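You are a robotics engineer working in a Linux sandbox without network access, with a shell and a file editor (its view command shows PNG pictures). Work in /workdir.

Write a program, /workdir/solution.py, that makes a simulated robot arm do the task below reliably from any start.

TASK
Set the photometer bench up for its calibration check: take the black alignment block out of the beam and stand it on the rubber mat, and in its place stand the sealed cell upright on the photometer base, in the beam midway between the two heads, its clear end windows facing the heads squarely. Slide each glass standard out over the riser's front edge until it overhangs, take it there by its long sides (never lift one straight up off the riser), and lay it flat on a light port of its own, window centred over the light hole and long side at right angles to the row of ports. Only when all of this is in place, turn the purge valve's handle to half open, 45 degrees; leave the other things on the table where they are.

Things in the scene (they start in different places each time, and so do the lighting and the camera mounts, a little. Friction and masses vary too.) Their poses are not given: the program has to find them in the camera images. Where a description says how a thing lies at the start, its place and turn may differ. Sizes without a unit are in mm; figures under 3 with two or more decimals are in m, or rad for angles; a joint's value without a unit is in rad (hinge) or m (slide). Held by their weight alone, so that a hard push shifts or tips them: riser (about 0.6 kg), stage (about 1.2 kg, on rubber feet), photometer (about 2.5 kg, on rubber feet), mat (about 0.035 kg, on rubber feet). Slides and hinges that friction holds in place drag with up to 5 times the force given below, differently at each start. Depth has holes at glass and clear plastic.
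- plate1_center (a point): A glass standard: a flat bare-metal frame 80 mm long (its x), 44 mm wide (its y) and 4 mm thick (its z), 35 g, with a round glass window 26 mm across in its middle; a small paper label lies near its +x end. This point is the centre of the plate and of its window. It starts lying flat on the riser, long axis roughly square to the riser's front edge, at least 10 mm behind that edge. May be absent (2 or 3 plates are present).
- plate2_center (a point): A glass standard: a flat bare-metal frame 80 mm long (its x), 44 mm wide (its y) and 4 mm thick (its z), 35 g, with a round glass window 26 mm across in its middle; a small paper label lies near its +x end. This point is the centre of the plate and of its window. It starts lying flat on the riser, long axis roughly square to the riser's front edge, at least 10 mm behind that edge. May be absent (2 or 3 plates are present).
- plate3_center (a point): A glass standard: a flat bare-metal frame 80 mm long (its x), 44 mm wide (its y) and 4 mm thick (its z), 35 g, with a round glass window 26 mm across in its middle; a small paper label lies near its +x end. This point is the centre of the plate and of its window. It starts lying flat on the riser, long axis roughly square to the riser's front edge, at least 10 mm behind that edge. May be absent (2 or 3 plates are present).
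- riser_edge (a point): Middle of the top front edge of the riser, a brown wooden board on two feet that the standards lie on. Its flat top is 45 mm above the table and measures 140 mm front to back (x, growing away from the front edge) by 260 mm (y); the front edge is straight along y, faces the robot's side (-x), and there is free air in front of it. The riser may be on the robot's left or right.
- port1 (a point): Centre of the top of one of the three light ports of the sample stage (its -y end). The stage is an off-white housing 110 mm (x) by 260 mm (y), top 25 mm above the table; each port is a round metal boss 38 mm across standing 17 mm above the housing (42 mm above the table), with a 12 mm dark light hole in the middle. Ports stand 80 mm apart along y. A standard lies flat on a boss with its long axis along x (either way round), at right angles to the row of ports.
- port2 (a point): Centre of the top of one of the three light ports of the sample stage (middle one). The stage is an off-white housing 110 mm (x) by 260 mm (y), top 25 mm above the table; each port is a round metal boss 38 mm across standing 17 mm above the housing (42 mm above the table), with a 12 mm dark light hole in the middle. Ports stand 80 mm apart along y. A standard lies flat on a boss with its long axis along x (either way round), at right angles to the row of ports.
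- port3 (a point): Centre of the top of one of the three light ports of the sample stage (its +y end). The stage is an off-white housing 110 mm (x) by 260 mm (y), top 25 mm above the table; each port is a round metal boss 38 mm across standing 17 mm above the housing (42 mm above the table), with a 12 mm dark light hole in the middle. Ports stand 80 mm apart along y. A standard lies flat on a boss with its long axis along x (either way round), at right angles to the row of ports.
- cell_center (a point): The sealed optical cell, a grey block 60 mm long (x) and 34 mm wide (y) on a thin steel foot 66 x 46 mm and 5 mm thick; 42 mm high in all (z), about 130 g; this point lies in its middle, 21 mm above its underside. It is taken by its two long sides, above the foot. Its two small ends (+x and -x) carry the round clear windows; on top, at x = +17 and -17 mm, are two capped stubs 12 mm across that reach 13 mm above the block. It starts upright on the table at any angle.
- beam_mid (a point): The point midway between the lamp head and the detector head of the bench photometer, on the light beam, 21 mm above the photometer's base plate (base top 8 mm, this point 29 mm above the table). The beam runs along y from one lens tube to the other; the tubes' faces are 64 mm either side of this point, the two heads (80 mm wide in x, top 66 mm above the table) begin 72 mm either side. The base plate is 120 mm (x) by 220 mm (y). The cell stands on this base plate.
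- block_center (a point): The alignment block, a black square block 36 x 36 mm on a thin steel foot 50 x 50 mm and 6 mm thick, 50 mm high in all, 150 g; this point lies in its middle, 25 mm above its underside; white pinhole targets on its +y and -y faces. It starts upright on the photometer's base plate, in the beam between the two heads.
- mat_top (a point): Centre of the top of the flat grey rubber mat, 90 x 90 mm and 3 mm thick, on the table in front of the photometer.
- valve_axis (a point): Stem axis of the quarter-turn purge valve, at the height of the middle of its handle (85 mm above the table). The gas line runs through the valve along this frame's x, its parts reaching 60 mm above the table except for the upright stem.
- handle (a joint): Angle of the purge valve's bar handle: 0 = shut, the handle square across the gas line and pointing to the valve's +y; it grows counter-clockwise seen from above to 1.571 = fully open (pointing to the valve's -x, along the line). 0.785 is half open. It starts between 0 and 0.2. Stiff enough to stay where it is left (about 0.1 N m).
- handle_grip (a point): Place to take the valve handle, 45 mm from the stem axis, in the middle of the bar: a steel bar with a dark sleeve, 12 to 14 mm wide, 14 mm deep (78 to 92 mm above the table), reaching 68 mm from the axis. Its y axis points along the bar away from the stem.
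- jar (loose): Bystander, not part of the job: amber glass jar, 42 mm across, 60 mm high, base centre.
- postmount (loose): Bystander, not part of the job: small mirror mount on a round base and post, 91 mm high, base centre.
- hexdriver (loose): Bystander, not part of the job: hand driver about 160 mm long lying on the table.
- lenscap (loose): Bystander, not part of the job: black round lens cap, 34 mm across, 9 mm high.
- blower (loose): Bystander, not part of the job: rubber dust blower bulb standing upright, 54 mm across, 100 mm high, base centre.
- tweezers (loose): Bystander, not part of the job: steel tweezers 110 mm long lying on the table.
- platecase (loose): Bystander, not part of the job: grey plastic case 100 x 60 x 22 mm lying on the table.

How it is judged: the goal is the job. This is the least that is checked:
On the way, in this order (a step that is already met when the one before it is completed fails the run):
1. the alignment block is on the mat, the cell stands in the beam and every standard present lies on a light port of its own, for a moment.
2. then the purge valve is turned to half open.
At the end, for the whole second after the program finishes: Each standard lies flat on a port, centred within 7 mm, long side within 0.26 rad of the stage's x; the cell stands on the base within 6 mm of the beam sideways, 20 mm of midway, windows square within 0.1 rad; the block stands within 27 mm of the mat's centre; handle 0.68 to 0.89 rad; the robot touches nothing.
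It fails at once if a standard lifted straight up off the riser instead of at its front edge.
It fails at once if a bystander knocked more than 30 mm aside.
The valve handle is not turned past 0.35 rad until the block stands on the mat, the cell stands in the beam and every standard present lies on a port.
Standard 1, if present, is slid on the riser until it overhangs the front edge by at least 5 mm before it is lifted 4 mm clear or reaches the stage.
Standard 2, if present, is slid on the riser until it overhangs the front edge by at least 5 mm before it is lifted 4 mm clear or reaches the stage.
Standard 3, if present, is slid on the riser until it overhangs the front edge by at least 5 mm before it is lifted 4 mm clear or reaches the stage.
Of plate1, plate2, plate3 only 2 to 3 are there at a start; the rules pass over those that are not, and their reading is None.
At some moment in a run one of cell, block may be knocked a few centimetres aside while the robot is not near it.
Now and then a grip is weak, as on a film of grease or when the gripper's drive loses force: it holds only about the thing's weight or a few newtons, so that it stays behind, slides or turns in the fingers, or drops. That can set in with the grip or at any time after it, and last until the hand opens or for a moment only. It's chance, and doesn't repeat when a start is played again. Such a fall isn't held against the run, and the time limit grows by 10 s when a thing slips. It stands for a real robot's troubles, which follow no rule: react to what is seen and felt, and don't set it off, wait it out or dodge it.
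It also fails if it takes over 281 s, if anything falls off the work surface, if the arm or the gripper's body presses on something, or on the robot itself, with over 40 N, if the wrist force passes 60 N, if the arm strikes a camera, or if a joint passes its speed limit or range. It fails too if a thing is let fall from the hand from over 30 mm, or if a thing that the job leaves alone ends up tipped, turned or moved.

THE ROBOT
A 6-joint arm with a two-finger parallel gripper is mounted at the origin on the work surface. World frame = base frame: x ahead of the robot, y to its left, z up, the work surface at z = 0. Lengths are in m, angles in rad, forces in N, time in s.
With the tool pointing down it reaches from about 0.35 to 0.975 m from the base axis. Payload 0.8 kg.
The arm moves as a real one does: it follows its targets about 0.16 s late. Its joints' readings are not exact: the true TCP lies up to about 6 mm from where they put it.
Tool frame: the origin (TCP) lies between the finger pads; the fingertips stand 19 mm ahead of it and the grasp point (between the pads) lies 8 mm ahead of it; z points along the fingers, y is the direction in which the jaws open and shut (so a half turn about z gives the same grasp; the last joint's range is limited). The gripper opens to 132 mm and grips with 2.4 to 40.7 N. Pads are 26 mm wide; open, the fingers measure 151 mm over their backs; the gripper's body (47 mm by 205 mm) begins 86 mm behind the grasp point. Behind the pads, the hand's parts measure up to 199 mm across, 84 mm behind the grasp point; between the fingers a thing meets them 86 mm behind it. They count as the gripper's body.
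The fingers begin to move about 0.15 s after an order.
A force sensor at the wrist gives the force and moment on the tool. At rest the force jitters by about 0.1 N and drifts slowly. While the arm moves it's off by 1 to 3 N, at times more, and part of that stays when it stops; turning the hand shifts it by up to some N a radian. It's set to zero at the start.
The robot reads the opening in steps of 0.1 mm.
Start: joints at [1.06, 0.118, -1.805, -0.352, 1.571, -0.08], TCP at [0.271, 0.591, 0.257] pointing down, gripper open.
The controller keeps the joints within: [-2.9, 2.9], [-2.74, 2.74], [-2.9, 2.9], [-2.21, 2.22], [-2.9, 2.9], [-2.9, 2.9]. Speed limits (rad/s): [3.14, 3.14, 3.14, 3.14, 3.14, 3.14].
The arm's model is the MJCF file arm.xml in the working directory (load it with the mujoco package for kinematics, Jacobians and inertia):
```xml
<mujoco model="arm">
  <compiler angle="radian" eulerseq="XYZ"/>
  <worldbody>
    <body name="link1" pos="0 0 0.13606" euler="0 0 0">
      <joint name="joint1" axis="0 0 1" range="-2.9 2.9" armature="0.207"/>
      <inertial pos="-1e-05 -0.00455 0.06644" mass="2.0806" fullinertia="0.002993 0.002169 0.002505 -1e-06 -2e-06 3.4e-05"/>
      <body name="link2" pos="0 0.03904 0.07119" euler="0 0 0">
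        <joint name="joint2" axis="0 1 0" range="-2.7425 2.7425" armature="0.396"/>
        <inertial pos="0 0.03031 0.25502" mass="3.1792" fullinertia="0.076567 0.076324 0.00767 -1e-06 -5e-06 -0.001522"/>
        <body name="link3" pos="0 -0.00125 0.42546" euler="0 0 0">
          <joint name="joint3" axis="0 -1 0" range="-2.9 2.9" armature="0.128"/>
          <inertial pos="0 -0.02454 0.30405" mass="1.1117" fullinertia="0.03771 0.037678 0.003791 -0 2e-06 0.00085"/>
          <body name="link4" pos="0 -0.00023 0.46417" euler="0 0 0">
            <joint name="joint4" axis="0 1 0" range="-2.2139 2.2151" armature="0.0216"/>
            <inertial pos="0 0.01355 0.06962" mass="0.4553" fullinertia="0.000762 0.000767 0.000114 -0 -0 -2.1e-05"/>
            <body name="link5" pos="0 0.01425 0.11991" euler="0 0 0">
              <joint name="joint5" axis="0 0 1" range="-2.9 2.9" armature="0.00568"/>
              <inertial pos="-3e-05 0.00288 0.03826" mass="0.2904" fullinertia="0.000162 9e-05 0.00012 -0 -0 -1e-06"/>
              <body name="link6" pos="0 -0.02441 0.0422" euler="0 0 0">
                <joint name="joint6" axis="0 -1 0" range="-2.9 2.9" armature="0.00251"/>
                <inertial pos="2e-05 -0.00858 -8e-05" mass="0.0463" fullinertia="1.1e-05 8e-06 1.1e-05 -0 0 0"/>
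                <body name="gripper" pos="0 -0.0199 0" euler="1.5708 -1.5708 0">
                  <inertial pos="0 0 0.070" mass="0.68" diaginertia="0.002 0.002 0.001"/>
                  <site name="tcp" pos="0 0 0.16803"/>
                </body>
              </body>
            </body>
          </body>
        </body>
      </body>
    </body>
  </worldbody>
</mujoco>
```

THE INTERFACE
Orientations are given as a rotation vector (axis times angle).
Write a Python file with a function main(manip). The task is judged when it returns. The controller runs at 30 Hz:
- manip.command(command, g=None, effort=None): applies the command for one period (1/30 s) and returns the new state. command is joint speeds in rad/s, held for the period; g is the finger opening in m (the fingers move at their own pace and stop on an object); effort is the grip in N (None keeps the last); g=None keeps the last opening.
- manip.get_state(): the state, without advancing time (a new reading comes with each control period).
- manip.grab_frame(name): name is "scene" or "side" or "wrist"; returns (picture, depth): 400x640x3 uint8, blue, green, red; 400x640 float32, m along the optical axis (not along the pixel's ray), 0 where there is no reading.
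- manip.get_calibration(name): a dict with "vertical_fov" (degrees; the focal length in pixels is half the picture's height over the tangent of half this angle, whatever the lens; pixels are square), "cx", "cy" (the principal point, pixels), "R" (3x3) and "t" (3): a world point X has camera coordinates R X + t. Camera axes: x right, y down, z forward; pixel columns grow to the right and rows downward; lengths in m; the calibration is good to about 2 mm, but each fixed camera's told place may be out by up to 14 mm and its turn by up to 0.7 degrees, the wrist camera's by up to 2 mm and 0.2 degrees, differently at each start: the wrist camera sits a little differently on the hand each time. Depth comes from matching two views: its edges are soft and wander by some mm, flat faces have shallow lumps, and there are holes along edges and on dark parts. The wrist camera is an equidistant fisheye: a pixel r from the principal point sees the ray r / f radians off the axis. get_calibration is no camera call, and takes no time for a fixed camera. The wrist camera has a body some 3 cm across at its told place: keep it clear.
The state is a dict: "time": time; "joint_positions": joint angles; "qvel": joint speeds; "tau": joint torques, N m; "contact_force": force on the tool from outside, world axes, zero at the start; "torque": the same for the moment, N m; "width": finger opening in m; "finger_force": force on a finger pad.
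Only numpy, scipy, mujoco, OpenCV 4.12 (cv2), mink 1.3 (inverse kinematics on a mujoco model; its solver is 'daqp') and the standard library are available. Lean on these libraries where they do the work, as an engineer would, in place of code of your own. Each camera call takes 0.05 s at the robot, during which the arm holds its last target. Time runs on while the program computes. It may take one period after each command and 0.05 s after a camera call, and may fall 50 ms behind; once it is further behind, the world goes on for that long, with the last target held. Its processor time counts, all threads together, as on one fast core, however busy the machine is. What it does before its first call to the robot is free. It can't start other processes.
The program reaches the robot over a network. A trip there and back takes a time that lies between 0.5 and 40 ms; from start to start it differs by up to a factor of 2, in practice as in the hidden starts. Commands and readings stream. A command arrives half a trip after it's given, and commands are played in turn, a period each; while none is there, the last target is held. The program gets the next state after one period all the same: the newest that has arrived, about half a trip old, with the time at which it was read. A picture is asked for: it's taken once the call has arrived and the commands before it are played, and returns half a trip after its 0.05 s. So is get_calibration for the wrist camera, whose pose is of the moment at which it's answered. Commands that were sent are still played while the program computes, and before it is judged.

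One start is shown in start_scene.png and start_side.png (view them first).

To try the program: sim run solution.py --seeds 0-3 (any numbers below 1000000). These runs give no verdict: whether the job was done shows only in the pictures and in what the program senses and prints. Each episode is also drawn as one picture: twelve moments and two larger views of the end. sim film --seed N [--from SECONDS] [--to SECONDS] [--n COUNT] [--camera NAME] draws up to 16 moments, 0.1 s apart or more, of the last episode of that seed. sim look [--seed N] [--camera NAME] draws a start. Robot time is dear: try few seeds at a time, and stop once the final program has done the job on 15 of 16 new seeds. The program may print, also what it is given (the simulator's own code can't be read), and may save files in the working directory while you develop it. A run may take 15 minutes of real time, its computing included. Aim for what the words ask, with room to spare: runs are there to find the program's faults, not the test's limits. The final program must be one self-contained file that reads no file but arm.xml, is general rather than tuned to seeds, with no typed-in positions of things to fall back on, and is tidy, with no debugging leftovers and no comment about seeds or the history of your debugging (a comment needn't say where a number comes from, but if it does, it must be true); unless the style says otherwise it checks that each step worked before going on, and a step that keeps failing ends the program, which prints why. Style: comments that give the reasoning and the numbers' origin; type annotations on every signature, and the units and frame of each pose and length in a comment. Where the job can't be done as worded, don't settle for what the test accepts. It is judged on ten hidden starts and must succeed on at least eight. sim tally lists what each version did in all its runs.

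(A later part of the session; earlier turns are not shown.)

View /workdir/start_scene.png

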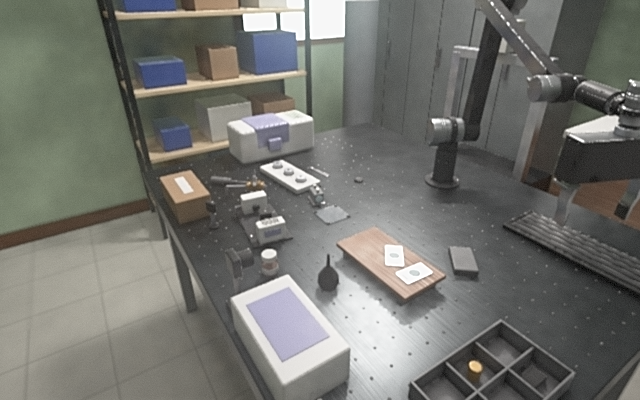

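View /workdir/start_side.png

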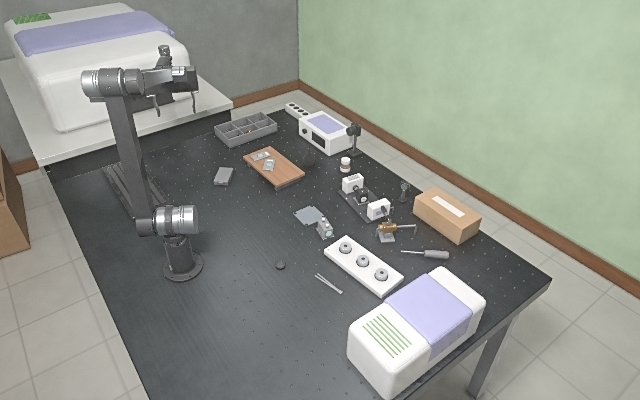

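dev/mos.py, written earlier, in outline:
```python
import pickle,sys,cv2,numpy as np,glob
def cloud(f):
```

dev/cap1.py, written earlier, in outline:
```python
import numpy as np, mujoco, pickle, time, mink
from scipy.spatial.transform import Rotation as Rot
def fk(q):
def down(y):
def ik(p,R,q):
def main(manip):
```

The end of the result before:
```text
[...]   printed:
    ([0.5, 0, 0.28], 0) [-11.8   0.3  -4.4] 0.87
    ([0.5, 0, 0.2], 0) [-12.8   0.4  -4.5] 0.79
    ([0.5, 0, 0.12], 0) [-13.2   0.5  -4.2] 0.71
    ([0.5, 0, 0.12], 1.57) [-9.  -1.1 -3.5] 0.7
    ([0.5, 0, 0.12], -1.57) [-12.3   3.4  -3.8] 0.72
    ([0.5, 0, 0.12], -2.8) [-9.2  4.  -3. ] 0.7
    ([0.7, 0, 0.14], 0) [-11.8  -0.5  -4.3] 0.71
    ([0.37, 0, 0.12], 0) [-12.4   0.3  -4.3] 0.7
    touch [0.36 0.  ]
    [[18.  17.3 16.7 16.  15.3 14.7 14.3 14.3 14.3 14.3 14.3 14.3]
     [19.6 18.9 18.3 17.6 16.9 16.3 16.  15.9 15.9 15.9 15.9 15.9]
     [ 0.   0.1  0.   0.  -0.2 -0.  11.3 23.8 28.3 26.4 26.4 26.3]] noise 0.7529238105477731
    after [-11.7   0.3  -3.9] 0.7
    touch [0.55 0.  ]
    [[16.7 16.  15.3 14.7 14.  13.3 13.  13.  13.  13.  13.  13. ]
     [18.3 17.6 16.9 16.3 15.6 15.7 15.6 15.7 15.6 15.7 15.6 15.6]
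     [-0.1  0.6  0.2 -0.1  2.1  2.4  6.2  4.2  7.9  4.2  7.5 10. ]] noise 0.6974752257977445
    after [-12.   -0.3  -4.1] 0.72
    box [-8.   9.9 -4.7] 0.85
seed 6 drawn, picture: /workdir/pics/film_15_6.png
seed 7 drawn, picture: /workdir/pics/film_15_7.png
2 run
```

```bash
cd /workdir; cat > dev/v2.py <<'E'
import pickle,sys,cv2,numpy as np,glob,mujoco
sys.path.insert(0,'dev'); from mos import *
from cap1 import fk
fr,log=pickle.load(open(sorted(glob.glob('dev/data/c_*'))[0],'rb'))
ims=[fr[i]['im'] for i in (2,6,8,10)]
cv2.imwrite('dev/a.png',cv2.resize(np.vstack([np.hstack(ims[:2]),np.hstack(ims[2:])]),None,fx=1.5,fy=1.5,interpolation=cv2.INTER_CUBIC))
can=np.zeros((900,1800,3),np.uint8)
for n,i in enumerate((0,9,10)):
    f=fr[i]; p,R=fk(f['q']); P=(cloud(f)[(f['de']>0)&(f['de']<0.2)]-p)@R; print(f['w'])
    for x,y,z in P[::2]:
        if -0.06<z<0.03:
            cv2.circle(can,(int(300+n*600+y*3500),int(300+z*3500)),0,(255,255,255)); cv2.circle(can,(int(300+n*600+x*3500),int(750+z*3500)),0,(255,255,0))
    for k in range(-8,9): cv2.line(can,(300+n*600+k*35,400),(300+n*600+k*35,410),(0,0,255))
    for o in (300,750):
      for z in (0,.019): cv2.line(can,(0,int(o+z*3500)),(1800,int(o+z*3500)),(0,128,0))
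cv2.imwrite('dev/b.png',can)
f=fr[10]; P=cloud(f)[f['de']>0.2]; P=P[(P[:,1]<-.5)&(P[:,2]>0.05)&(P[:,0]>.2)&(P[:,0]<.6)]
for y in np.arange(-.54,-.68,-.01):
    k=abs(P[:,1]-y)<.005
    if k.sum()>10: print(round(y,2),np.percentile(P[k,2],98).round(3),P[k,0].min().round(2),P[k,0].max().round(2))
E
python3 dev/v2.py
```

View /workdir/dev/a.png

View /workdir/dev/b.png

```text
0.1323
0.00042
0.053970000000000004
-0.54 0.088 0.4 0.45
-0.55 0.091 0.39 0.46
-0.56 0.146 0.22 0.56
-0.57 0.151 0.2 0.58
-0.58 0.151 0.21 0.58
-0.59 0.151 0.21 0.58
-0.6 0.151 0.21 0.59
-0.61 0.151 0.21 0.46
-0.62 0.151 0.2 0.42
-0.63 0.151 0.21 0.4
-0.64 0.15 0.21 0.38
-0.65 0.148 0.21 0.35
-0.66 0.147 0.21 0.34
-0.67 0.148 0.21 0.32
-0.68 0.147 0.21 0.3
```

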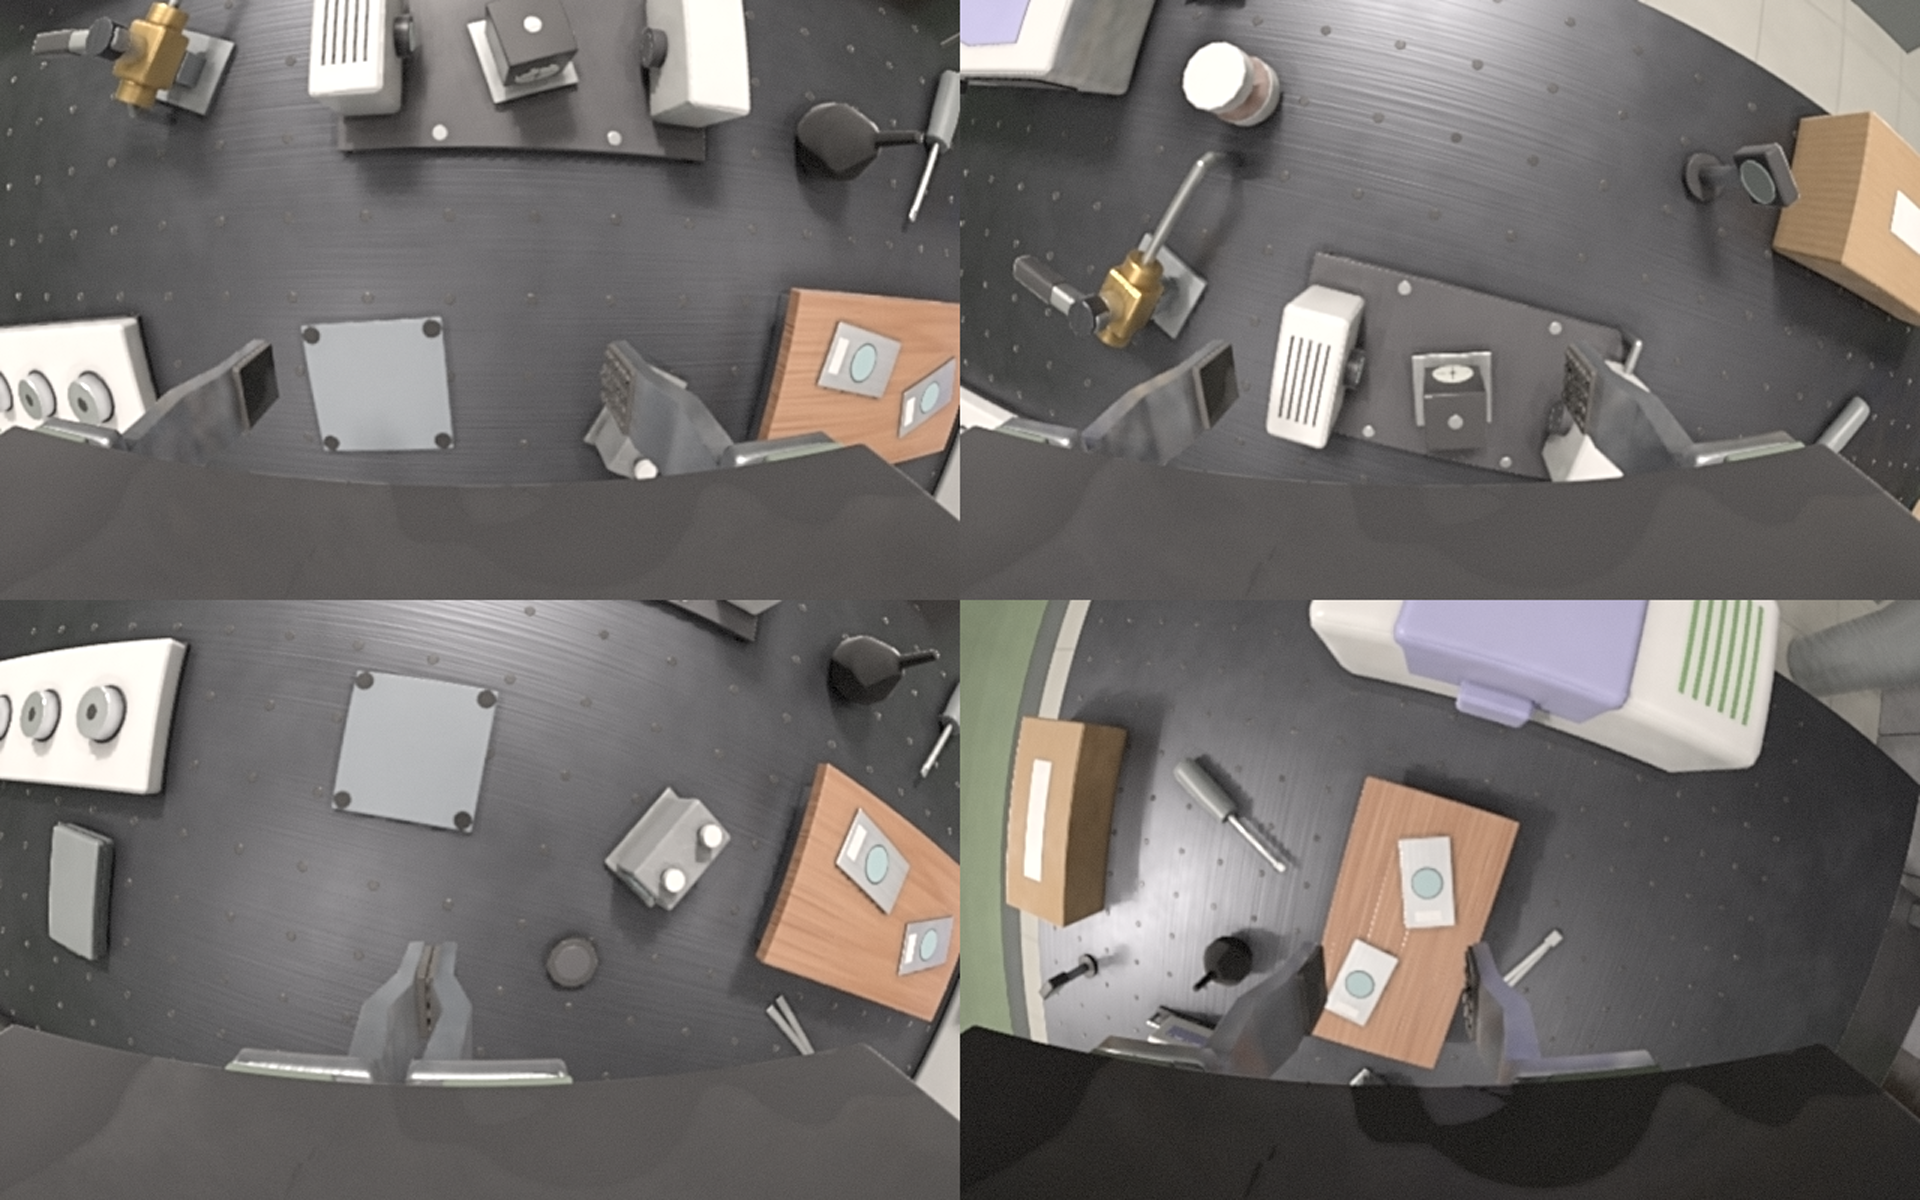

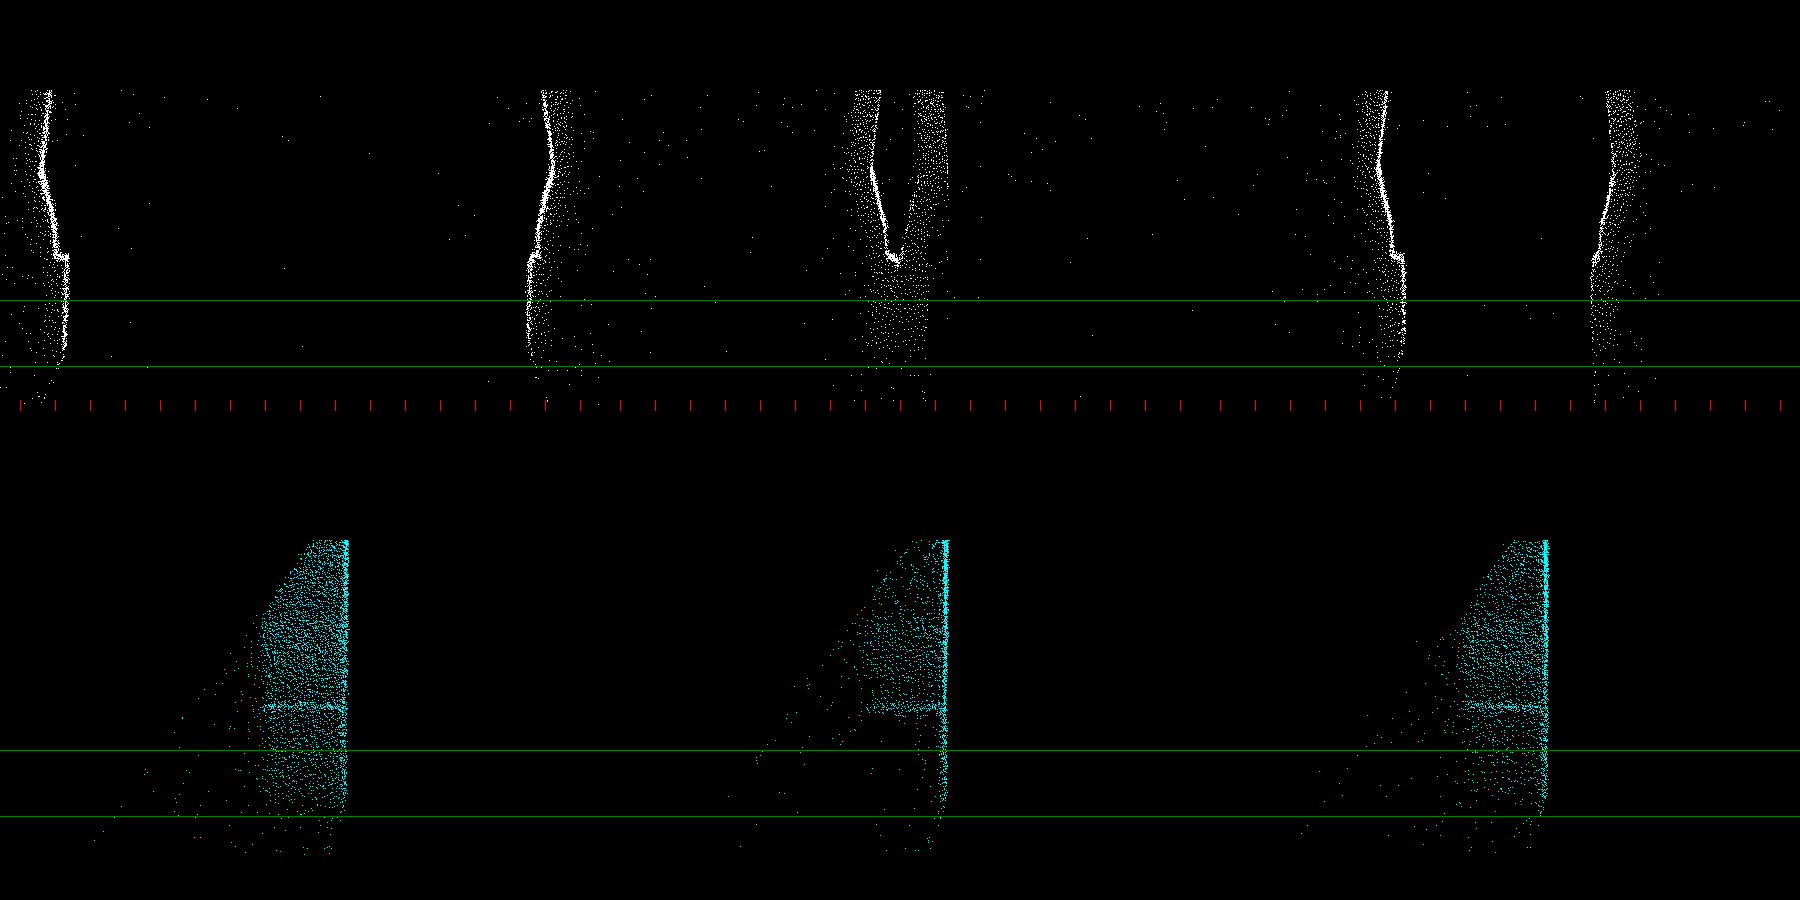

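```bash
cd /workdir; cat > dev/p1.py <<'E'
"""Sets the photometer bench up for its calibration check.

Units are m, rad, N and s throughout. A pose is a 4x4 matrix that takes a thing's own
coordinates to the world frame (robot base, z up, table top at z = 0) unless a comment names
another frame. The hand's pose is that of the tip frame: the tool frame moved to the fingertips.

The wrist camera does all the measuring, because it is calibrated seven times better than the
fixed ones and can be brought close. Heights that matter are found by touch. Every step is
followed by a look, and the next step is chosen from what that look shows.
"""
from __future__ import annotations

import itertools
from dataclasses import dataclass
from pathlib import Path
from typing import Any, Callable, Iterable, Sequence

import cv2
import mink
import mujoco
import numpy as np
from scipy import ndimage, optimize
from scipy.spatial.transform import Rotation, Slerp

Array = np.ndarray
Shape = Callable[[Array, Array], Array]  # signed distance (m, < 0 inside) at own-frame x, y (m)

# ---- The robot, from its description (m) ----
PERIOD = 1 / 30            # s
TIP_AHEAD = 0.019          # fingertips ahead of the TCP
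PAD_HALF_WIDTH = 0.013
FINGER_THICKNESS = 0.0095  # (151 - 132) / 2 mm
FULL_OPENING = 0.132
REACH = (0.35, 0.95)       # from the base axis, tool pointing down

# ---- The things, from the task's description (m; heights above the table) ----
PLATE_SIZE = (0.080, 0.044)
PLATE_THICKNESS = 0.004
RISER_SIZE = (0.140, 0.260)
RISER_TOP = 0.045
PORT_TOP = 0.042
PORT_OFFSETS = (-0.080, 0.0, 0.080)  # along the stage's y
BASE_TOP = 0.008
HEAD_TOP = 0.066
MAT_TOP = 0.003
HANDLE_TOP = 0.092
HANDLE_GRIP = 0.045                  # from the stem axis
HALF_OPEN = np.pi / 4                # rad

# ---- Choices ----
TRAVEL_HEIGHT = 0.125  # m, fingertips: 25 mm over the tallest bystander
JOINT_SPEED = 1.8      # rad/s, under 60 % of the limit
BUMP_FORCE = 14.0      # N: well over the sensor's error in motion, well under the 40 N limit
TOUCH_FORCE = 2.5      # N: the reading wandered by under 1 N in slow descents
TOUCH_SPEED = 0.006    # m/s: contact measured 16 N/mm, so 0.16 s of lag adds at most 15 N


class Failure(Exception):
    """A step cannot be done; the message says why."""


class Setback(Exception):
    """One try at a step went wrong; look again and retry."""


# ======================================== Geometry ========================================

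def pose(x: float = 0.0, y: float = 0.0, z: float = 0.0, yaw: float = 0.0) -> Array:
    """Level pose at x, y, z (m), turned by yaw (rad) about z."""
    c, s = np.cos(yaw), np.sin(yaw)
    return np.array([[c, -s, 0, x], [s, c, 0, y], [0, 0, 1, z], [0, 0, 0, 1.0]])


def turn(axis: str, angle: float) -> Array:
    """Pure rotation by angle (rad) about the named axis."""
    result = np.eye(4)
    result[:3, :3] = Rotation.from_euler(axis, angle).as_matrix()
    return result


DOWN = turn("x", np.pi)  # a level pose times this: fingers down, jaws along the pose's y
inv = np.linalg.inv


def apply(frame: Array, points: Array) -> Array:
    """Points (..., 3; m) given in a frame, expressed in that frame's parent."""
    return points @ frame[:3, :3].T.astype(points.dtype) + frame[:3, 3].astype(points.dtype)


def yaw_of(frame: Array) -> float:
    """Heading (rad) of a pose's x axis."""
    return float(np.arctan2(frame[1, 0], frame[0, 0]))


def bearing(frame: Array) -> float:
    """Direction (rad, world) from the robot's base to a pose."""
    return float(np.arctan2(frame[1, 3], frame[0, 3]))


def wrap(angle: float, period: float = 2 * np.pi) -> float:
    """The equivalent angle (rad) nearest to zero."""
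    return (angle + period / 2) % period - period / 2


def facing(frame: Array, heading: float, period: float = np.pi) -> Array:
    """A symmetric thing's pose, turned by whole periods (rad) to point nearest to heading."""
    return frame @ pose(yaw=period * round(wrap(heading - yaw_of(frame)) / period))


def at_height(frame: Array, z: float) -> Array:
    """The same pose at world height z (m)."""
    return pose(z=z - frame[2, 3]) @ frame


def apart(a: Array, b: Array) -> float:
    """Horizontal distance (m) between two poses."""
    return float(np.linalg.norm(a[:2, 3] - b[:2, 3]))


def box(length: float, width: float, x0: float = 0.0, y0: float = 0.0) -> Shape:
    """Rectangle of length (along x) and width about x0, y0 (all m, own frame)."""
    return lambda x, y: np.maximum(abs(x - x0) - length / 2, abs(y - y0) - width / 2)


def disc(diameter: float, y0: float = 0.0) -> Shape:
    """Circle about 0, y0 (m, own frame)."""
    return lambda x, y: np.hypot(x, y - y0) - diameter / 2


def union(*shapes: Shape) -> Shape:
    """All the shapes together."""
    return lambda x, y: np.min([shape(x, y) for shape in shapes], axis=0)


def fit_plane(points: Array, band: float) -> tuple[Array, Array]:
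    """Centre (m) and upward normal of the plane that most points (n, 3; m) lie on.

    Points further off than a limit that shrinks to band (m) are left out.
    """
    near = points
    for limit in band * np.array([4, 2, 1.4, 1, 1]):
        centre = near.mean(axis=0)
        normal = np.linalg.eigh(np.cov(near.T))[1][:, 0]
        near = points[abs((points - centre) @ normal) < limit]
        if len(near) < 20:
            raise Setback("no flat face where one was expected")
    return centre, normal * np.sign(normal[2])


def tilt_to(normal: Array) -> Array:
    """Smallest rotation (as a pose) that takes z to the unit normal."""
    result = np.eye(4)
    result[:3, :3] = Rotation.align_vectors([normal], [[0, 0, 1]])[0].as_matrix()
    return result


# ========================================= Vision =========================================

class View:
    """One wrist picture with the world point behind each pixel.

    The joint readings leave the hand tilted by some 0.01 rad and a few mm off in height, so each
    view is levelled on the table that it sees. It is turned about the fingertips, which keeps
    its x and y true to where the arm is sent.
    """

    def __init__(self, picture: Array, depth: Array, lens: dict, hand: Array, shift: Array) -> None:
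        """hand: its pose as read; shift: correction (m, tip frame) of the camera's told place."""
        self.picture = picture
        self.focal = depth.shape[0] / 2 / np.tan(np.radians(lens["vertical_fov"]) / 2)  # pixels
        self.centre = (lens["cx"], lens["cy"])
        rows, cols = np.indices(depth.shape, np.float32)
        u, v = cols - np.float32(lens["cx"]), rows - np.float32(lens["cy"])
        radius = np.hypot(u, v) + 1e-6
        spread = np.tan(radius / np.float32(self.focal)) / radius  # equidistant fisheye
        depth = cv2.medianBlur(depth, 3)  # closes the single-pixel holes
        local = np.dstack([u * spread * depth, v * spread * depth, depth])  # m, camera frame

        camera = np.eye(4)
        camera[:3, :3], camera[:3, 3] = lens["R"], lens["t"]
        camera = hand @ pose(*shift) @ inv(hand) @ inv(camera)
        self.in_hand = apply(inv(hand) @ camera, local)  # m, tip frame
        self.has_depth = depth > 0
        x, y, z = self.in_hand.transpose(2, 0, 1)
        own = self.has_depth & (abs(y) < 0.12) & (z < 0.01) & ((abs(x) < 0.03) | (z < -0.08))
        # Soft depth edges smear the hand over some 4 pixels.
        self.valid = self.has_depth & (cv2.dilate(own.astype(np.uint8), np.ones((9, 9))) == 0)
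        step = cv2.morphologyEx(depth, cv2.MORPH_GRADIENT, np.ones((3, 3)))
        self.solid = self.valid & (step < 0.03 * depth)  # not afloat between two surfaces

        sample = apply(camera, local[::4, ::4][self.solid[::4, ::4]]).astype(float)
        centre, normal = fit_plane(sample[abs(sample[:, 2]) < 0.02], 0.0015)
        level = pose(*hand[:3, 3]) @ tilt_to(normal).T @ pose(*-hand[:3, 3])
        level = pose(z=-apply(level, centre)[2]) @ level
        self.hand = level @ hand
        self.camera = level @ camera
        self.points = apply(self.camera, local)  # m, world

    def project(self, plane: Array, x: Array, y: Array) -> tuple[Array, Array, Array]:
        """What is seen towards the points x, y (m) of a plane (a pose's z = 0).

        Returns the seen surface's height (m) over the plane, its colour, and where both count.
        """
        ray = apply(inv(self.camera) @ plane, np.dstack([x, y, 0 * x]))
        off_axis = np.hypot(ray[..., 0], ray[..., 1]) + 1e-9
        scale = np.float32(self.focal) * np.arctan2(off_axis, ray[..., 2]) / off_axis
        u, v = ((ray[..., i] * scale + self.centre[i]).astype(np.float32) for i in (0, 1))
        seen = cv2.remap(self.points, u, v, cv2.INTER_NEAREST)
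        return (apply(inv(plane), seen)[..., 2], cv2.remap(self.picture, u, v, cv2.INTER_LINEAR),
                cv2.remap(self.valid.astype(np.uint8), u, v, cv2.INTER_NEAREST) > 0)


@dataclass(frozen=True)
class Face:
    """A thing's top face, as the cameras should see it."""
    shape: Shape
    radius: float                # m, of a circle round the shape
    band: tuple[float, float]    # m, heights over the face's plane that count as the face
    period: float = np.pi        # rad, the turn that maps the shape onto itself
    colour: Callable[[Array], Array] | None = None  # test of BGR pixels, if height is not enough


RIM = 0.008  # m, strip round a face in which something else must be seen


def evidence(views: Sequence[View], face: Face, plane: Array, half: Sequence[float],
             pitch: float) -> Array:
    """Map [x, y] of a plane out to +-half (m) in steps of pitch (m): 1 face, -1 not, 0 unseen."""
    axes = [np.arange(-round(h / pitch), round(h / pitch) + 1, dtype=np.float32) for h in half]
    x, y = np.meshgrid(axes[0] * pitch, axes[1] * pitch, indexing="ij")
    votes, voters = np.zeros_like(x), np.zeros_like(x)
    for view in views:
        height, colour, valid = view.project(plane, x, y)
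        hit = (height > face.band[0]) & (height < face.band[1])
        if face.colour is not None:
            hit &= face.colour(colour)
        votes += valid * np.where(hit, 1, -1)
        voters += valid
    return votes / np.maximum(voters, 1)


def template(face: Face, pitch: float, yaw: float) -> tuple[Array, Array, Array]:
    """Grid x, y (m) and weights that score a perfect match of the face, turned by yaw, as 1."""
    count = int((face.radius + RIM) / pitch) + 1
    x, y = np.mgrid[-count:count + 1, -count:count + 1] * pitch
    distance = face.shape(x * np.cos(yaw) + y * np.sin(yaw), y * np.cos(yaw) - x * np.sin(yaw))
    inside, rim = distance < 0, (distance >= 0) & (distance < RIM)
    return x, y, (inside / inside.sum() - rim / rim.sum()).astype(np.float32) / 2


def search(views: Sequence[View], face: Face, plane: Array, span: Sequence[float],
           swing: float = np.pi, others: Iterable[Array] = ()) -> tuple[Array, float]:
    """Best pose of a face and its score (1 = perfect), to about 2 mm.

    It lies in the plane within +-span (m) of its origin and +-swing (rad) of its x axis, and is
    none of the poses in others.
    """
    pitch = 0.002 if face.radius < 0.1 else 0.003
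    margin = (int((face.radius + RIM) / pitch) + 1) * pitch
    seen = evidence(views, face, plane, [s + margin for s in span], pitch)
    swing = min(swing, face.period / 2)
    # Steps of turn that move the outline by under half the rim.
    yaws = np.linspace(-swing, swing, int(4 * swing * face.radius / RIM) + 2)
    scores = np.array([cv2.matchTemplate(seen, template(face, pitch, yaw)[2], cv2.TM_CCORR)
                       for yaw in yaws])
    x, y = np.meshgrid(*[(np.arange(n) - n // 2) * pitch for n in scores.shape[1:]], indexing="ij")
    for other in others:
        x0, y0 = (inv(plane) @ other)[:2, 3]
        scores[:, np.hypot(x - x0, y - y0) < 0.8 * face.radius] = -1
    k, i, j = np.unravel_index(scores.argmax(), scores.shape)
    return plane @ pose(x[i, j], y[i, j], 0, yaws[k]), float(scores[k, i, j])


def refine(views: Sequence[View], face: Face, guess: Array) -> tuple[Array, float]:
    """Pose and score of a face, fitted in its plane from a guess that is a few mm off."""
    pitch = 0.001
    seen = evidence(views, face, guess, [face.radius + 3 * RIM] * 2, pitch)
    # Blurred, so that a face that looks a little too small or large is still centred.
    blurred = cv2.GaussianBlur(seen, (0, 0), 2.0)
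    x, y, weight = template(face, 1.5 * pitch, 0.0)
    outline = abs(face.shape(x, y)) < RIM

    def score(move: Array, image: Array, where: Array, gain: Array) -> float:
        """move: x, y (m) and the arc (m) that the turn makes at the face's radius."""
        c, s = np.cos(move[2] / face.radius), np.sin(move[2] / face.radius)
        px, py = x[where], y[where]
        at = np.array([c * px - s * py + move[0], s * px + c * py + move[1]]) / pitch
        return float(gain[where] @ ndimage.map_coordinates(image, at + len(image) // 2, order=1))

    # Equal weight on both sides of the outline, fading with distance, keeps the fit unbiased.
    edge = -face.shape(x, y) * np.exp(-(face.shape(x, y) / 0.004) ** 2)
    move = optimize.minimize(
        lambda m: -score(m, blurred, outline, edge), np.zeros(3), method="Nelder-Mead",
        options={"initial_simplex": np.vstack([np.zeros(3), 0.002 * np.eye(3)]),
                 "xatol": 5e-5, "fatol": np.inf}).x
    return (guess @ pose(move[0], move[1], 0, move[2] / face.radius),
            score(move, seen, weight != 0, weight))


def locate(views: Sequence[View], face: Face, plane: Array, span: Sequence[float],
           swing: float = np.pi) -> tuple[Array, float]:
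    """Search for a face (see search) and refine the find."""
    return refine(views, face, search(views, face, plane, span, swing)[0])


def not_wood(colour: Array) -> Array:
    """True where BGR pixels are not brown."""
    blue, red = colour[..., 0].astype(float), colour[..., 2].astype(float)
    return red - blue < 0.17 * red


RISER = Face(box(*RISER_SIZE), 0.148, (-0.008, 0.010))
PORTS = Face(union(*[disc(0.038, y) for y in PORT_OFFSETS]), 0.1, (-0.008, 0.008))
HEADS = Face(union(box(0.080, 0.036, 0, 0.090), box(0.080, 0.036, 0, -0.090)), 0.116, (-0.007, 0.007))
MAT = Face(box(0.090, 0.090), 0.064, (-0.0015, 0.003), np.pi / 2)
HANDLE = Face(union(disc(0.022), box(0.014, 0.068, 0, 0.034)), 0.069, (-0.008, 0.010), 2 * np.pi)
PLATE_ON_WOOD = Face(box(*PLATE_SIZE), 0.046, (-0.008, 0.008), colour=not_wood)
BLOCK = Face(box(0.036, 0.036), 0.026, (-0.006, 0.006), np.pi / 2)
CELL = Face(box(0.060, 0.034), 0.035, (-0.006, 0.017))
E
cat > dev/t1.py <<'E'
import sys,glob,pickle,time; sys.path.insert(0,'dev')
from p1 import *
from cap1 import fk
def mk(f):
    p,R=fk(f['q']); T=np.eye(4);T[:3,:3]=R;T[:3,3]=p
    return View(f['im'],f['de'],f['cal'],T@pose(z=.019),np.zeros(3))
def fmt(r): T,s=r; return '(%.3f %.3f %.2f|%.2f)'%(T[0,3],T[1,3],yaw_of(T),s)
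if __name__=='__main__':
  tiles=[]
  for fn in sorted(glob.glob('dev/data/s_*.pkl')):
    fr,_=pickle.load(open(fn,'rb')); t=time.process_time(); V=[mk(f) for f in fr[2:]]; o={}; t1=time.process_time()
    for n,f,z,sw in [('riser',RISER,.045,.6),('ports',PORTS,.042,.6),('heads',HEADS,.066,.6),('mat',MAT,.003,3),('handle',HANDLE,.092,4),('block',BLOCK,.058,3),('cell',CELL,.042,3)]:
        o[n]=locate(V,f,pose(.56,0,z),(.22,.5),sw); print(n,fmt(o[n]),end=' ')
    print(round(t1-t,2),round(time.process_time()-t1,2))
    L=[]
    for i in range(4):
        r=search(V,PLATE_ON_WOOD,at_height(o['riser'][0],.049),(.08,.13),others=L); L.append(r[0]); print(fmt(r),end='')
    print()
    v=V[2]; P=v.in_hand[v.has_depth]; k=(P[:,2]>-.026)&(P[:,2]<-.01)&(abs(P[:,1])<.08)&(abs(P[:,0])<.03); Q=P[k]
    a=Q[abs(Q[:,0])<.008]; b=Q[(abs(Q[:,1])>.068)&(abs(Q[:,1])<.073)]
    print('   fingers',np.median(a[a[:,1]>0,1]).round(4),np.median(a[a[:,1]<0,1]).round(4),np.median(b[:,0]).round(4),np.percentile(b[:,0],80).round(4),len(a),len(b))
E
OMP_NUM_THREADS=1 python3 dev/t1.py
```

```text
riser (0.469 0.326 -0.03|0.90) ports (0.431 -0.378 -0.06|0.81) heads (0.659 -0.043 0.00|0.77) mat (0.446 0.036 0.07|0.86) handle (0.659 0.255 0.56|0.70) block (0.654 -0.034 -0.28|0.80) cell (0.468 -0.153 -1.43|0.85) 0.26 2.96
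(0.460 0.238 -0.16|0.90)(0.497 0.345 1.54|0.87)(0.498 0.233 -0.16|0.35)(0.422 0.244 -0.07|0.34)
   fingers 0.0665 -0.0654 0.0129 0.0132 581 185
riser (0.449 -0.337 -0.04|0.91) ports (0.431 0.355 0.06|0.81) heads (0.656 -0.045 -0.00|0.77) mat (0.449 0.047 0.07|0.84) handle (0.664 0.172 -0.21|0.68) block (0.651 -0.042 0.31|0.81) cell (0.434 -0.123 -0.45|0.85) 0.17 2.86
(0.439 -0.393 -1.27|0.89)(0.476 -0.282 1.36|0.87)(0.429 -0.356 -1.27|0.33)(0.485 -0.246 1.28|0.32)
   fingers 0.0654 -0.0669 0.0127 0.013 588 189
riser (0.442 0.329 -0.06|0.89) ports (0.422 -0.320 -0.09|0.82) heads (0.693 0.035 -0.02|0.78) mat (0.484 -0.028 0.05|0.83) handle (0.662 0.244 0.53|0.70) block (0.682 0.023 0.27|0.80) cell (0.430 0.102 -0.48|0.88) 0.2 3.08
(0.441 0.409 0.15|0.91)(0.452 0.337 0.15|0.91)(0.439 0.255 -0.11|0.91)(0.401 0.260 -0.11|0.36)
   fingers 0.066 -0.0664 0.0134 0.0138 602 187
riser (0.508 -0.304 -0.04|0.86) ports (0.431 0.384 -0.13|0.80) heads (0.688 0.093 0.13|0.78) mat (0.467 0.175 0.05|0.79) handle (0.611 0.335 -0.03|0.72) block (0.685 0.090 -0.89|0.79) cell (0.468 -0.057 0.72|0.84) 0.14 2.71
(0.508 -0.254 0.17|0.89)(0.507 -0.376 0.51|0.85)(0.544 -0.248 0.17|0.36)(0.472 -0.261 0.17|0.35)
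   fingers 0.0668 -0.0663 0.0141 0.0144 568 219
riser (0.487 -0.302 0.02|0.90) ports (0.466 0.345 0.09|0.79) heads (0.693 0.024 0.15|0.76) mat (0.469 -0.064 -0.00|0.82) handle (0.610 -0.173 -0.03|0.66) block (0.687 0.011 0.52|0.76) cell (0.507 0.074 0.90|0.76) 0.17 2.52
(0.487 -0.306 -0.11|0.90)(0.491 -0.388 0.06|0.90)(0.492 -0.226 -0.11|0.90)(0.530 -0.230 -0.11|0.35)
   fingers 0.0669 -0.0655 0.0132 0.0135 568 198
riser (0.497 0.184 -0.05|0.86) ports (0.467 -0.373 0.07|0.77) heads (0.638 -0.065 -0.08|0.77) mat (0.430 -0.014 0.04|0.81) handle (0.639 0.128 0.26|0.66) block (0.622 -0.068 -0.27|0.80) cell (0.458 -0.144 1.48|0.77) 0.27 2.54
(0.507 0.109 -0.01|0.86)(0.505 0.189 -0.18|0.86)(0.501 0.268 -0.52|0.85)(0.469 0.109 -0.01|0.34)
   fingers 0.0645 -0.0677 0.011 0.0119 513 305
riser (0.582 0.328 0.02|0.81) ports (0.429 -0.399 -0.04|0.79) heads (0.669 0.021 -0.05|0.72) mat (0.476 -0.041 0.02|0.78) handle (0.622 -0.216 0.06|0.65) block (0.681 0.016 0.32|0.76) cell (0.542 0.070 0.38|0.71) 0.17 2.58
(0.584 0.410 0.15|0.87)(0.588 0.242 0.15|0.86)(0.570 0.330 0.07|0.86)(0.620 0.419 0.24|0.36)
   fingers 0.0649 -0.0668 0.0125 0.0128 579 170
riser (0.463 0.378 -0.07|0.88) ports (0.419 -0.312 -0.10|0.84) heads (0.697 0.104 0.02|0.80) mat (0.485 0.177 -0.05|0.77) handle (0.588 0.263 -0.09|0.72) block (0.692 0.099 -0.78|0.79) cell (0.453 0.005 1.07|0.82) 0.16 2.76
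(0.467 0.380 -0.11|0.88)(0.471 0.464 0.14|0.88)(0.508 0.469 0.14|0.33)(0.435 0.458 0.14|0.33)
   fingers 0.0668 -0.066 0.0114 0.0116 590 225
```

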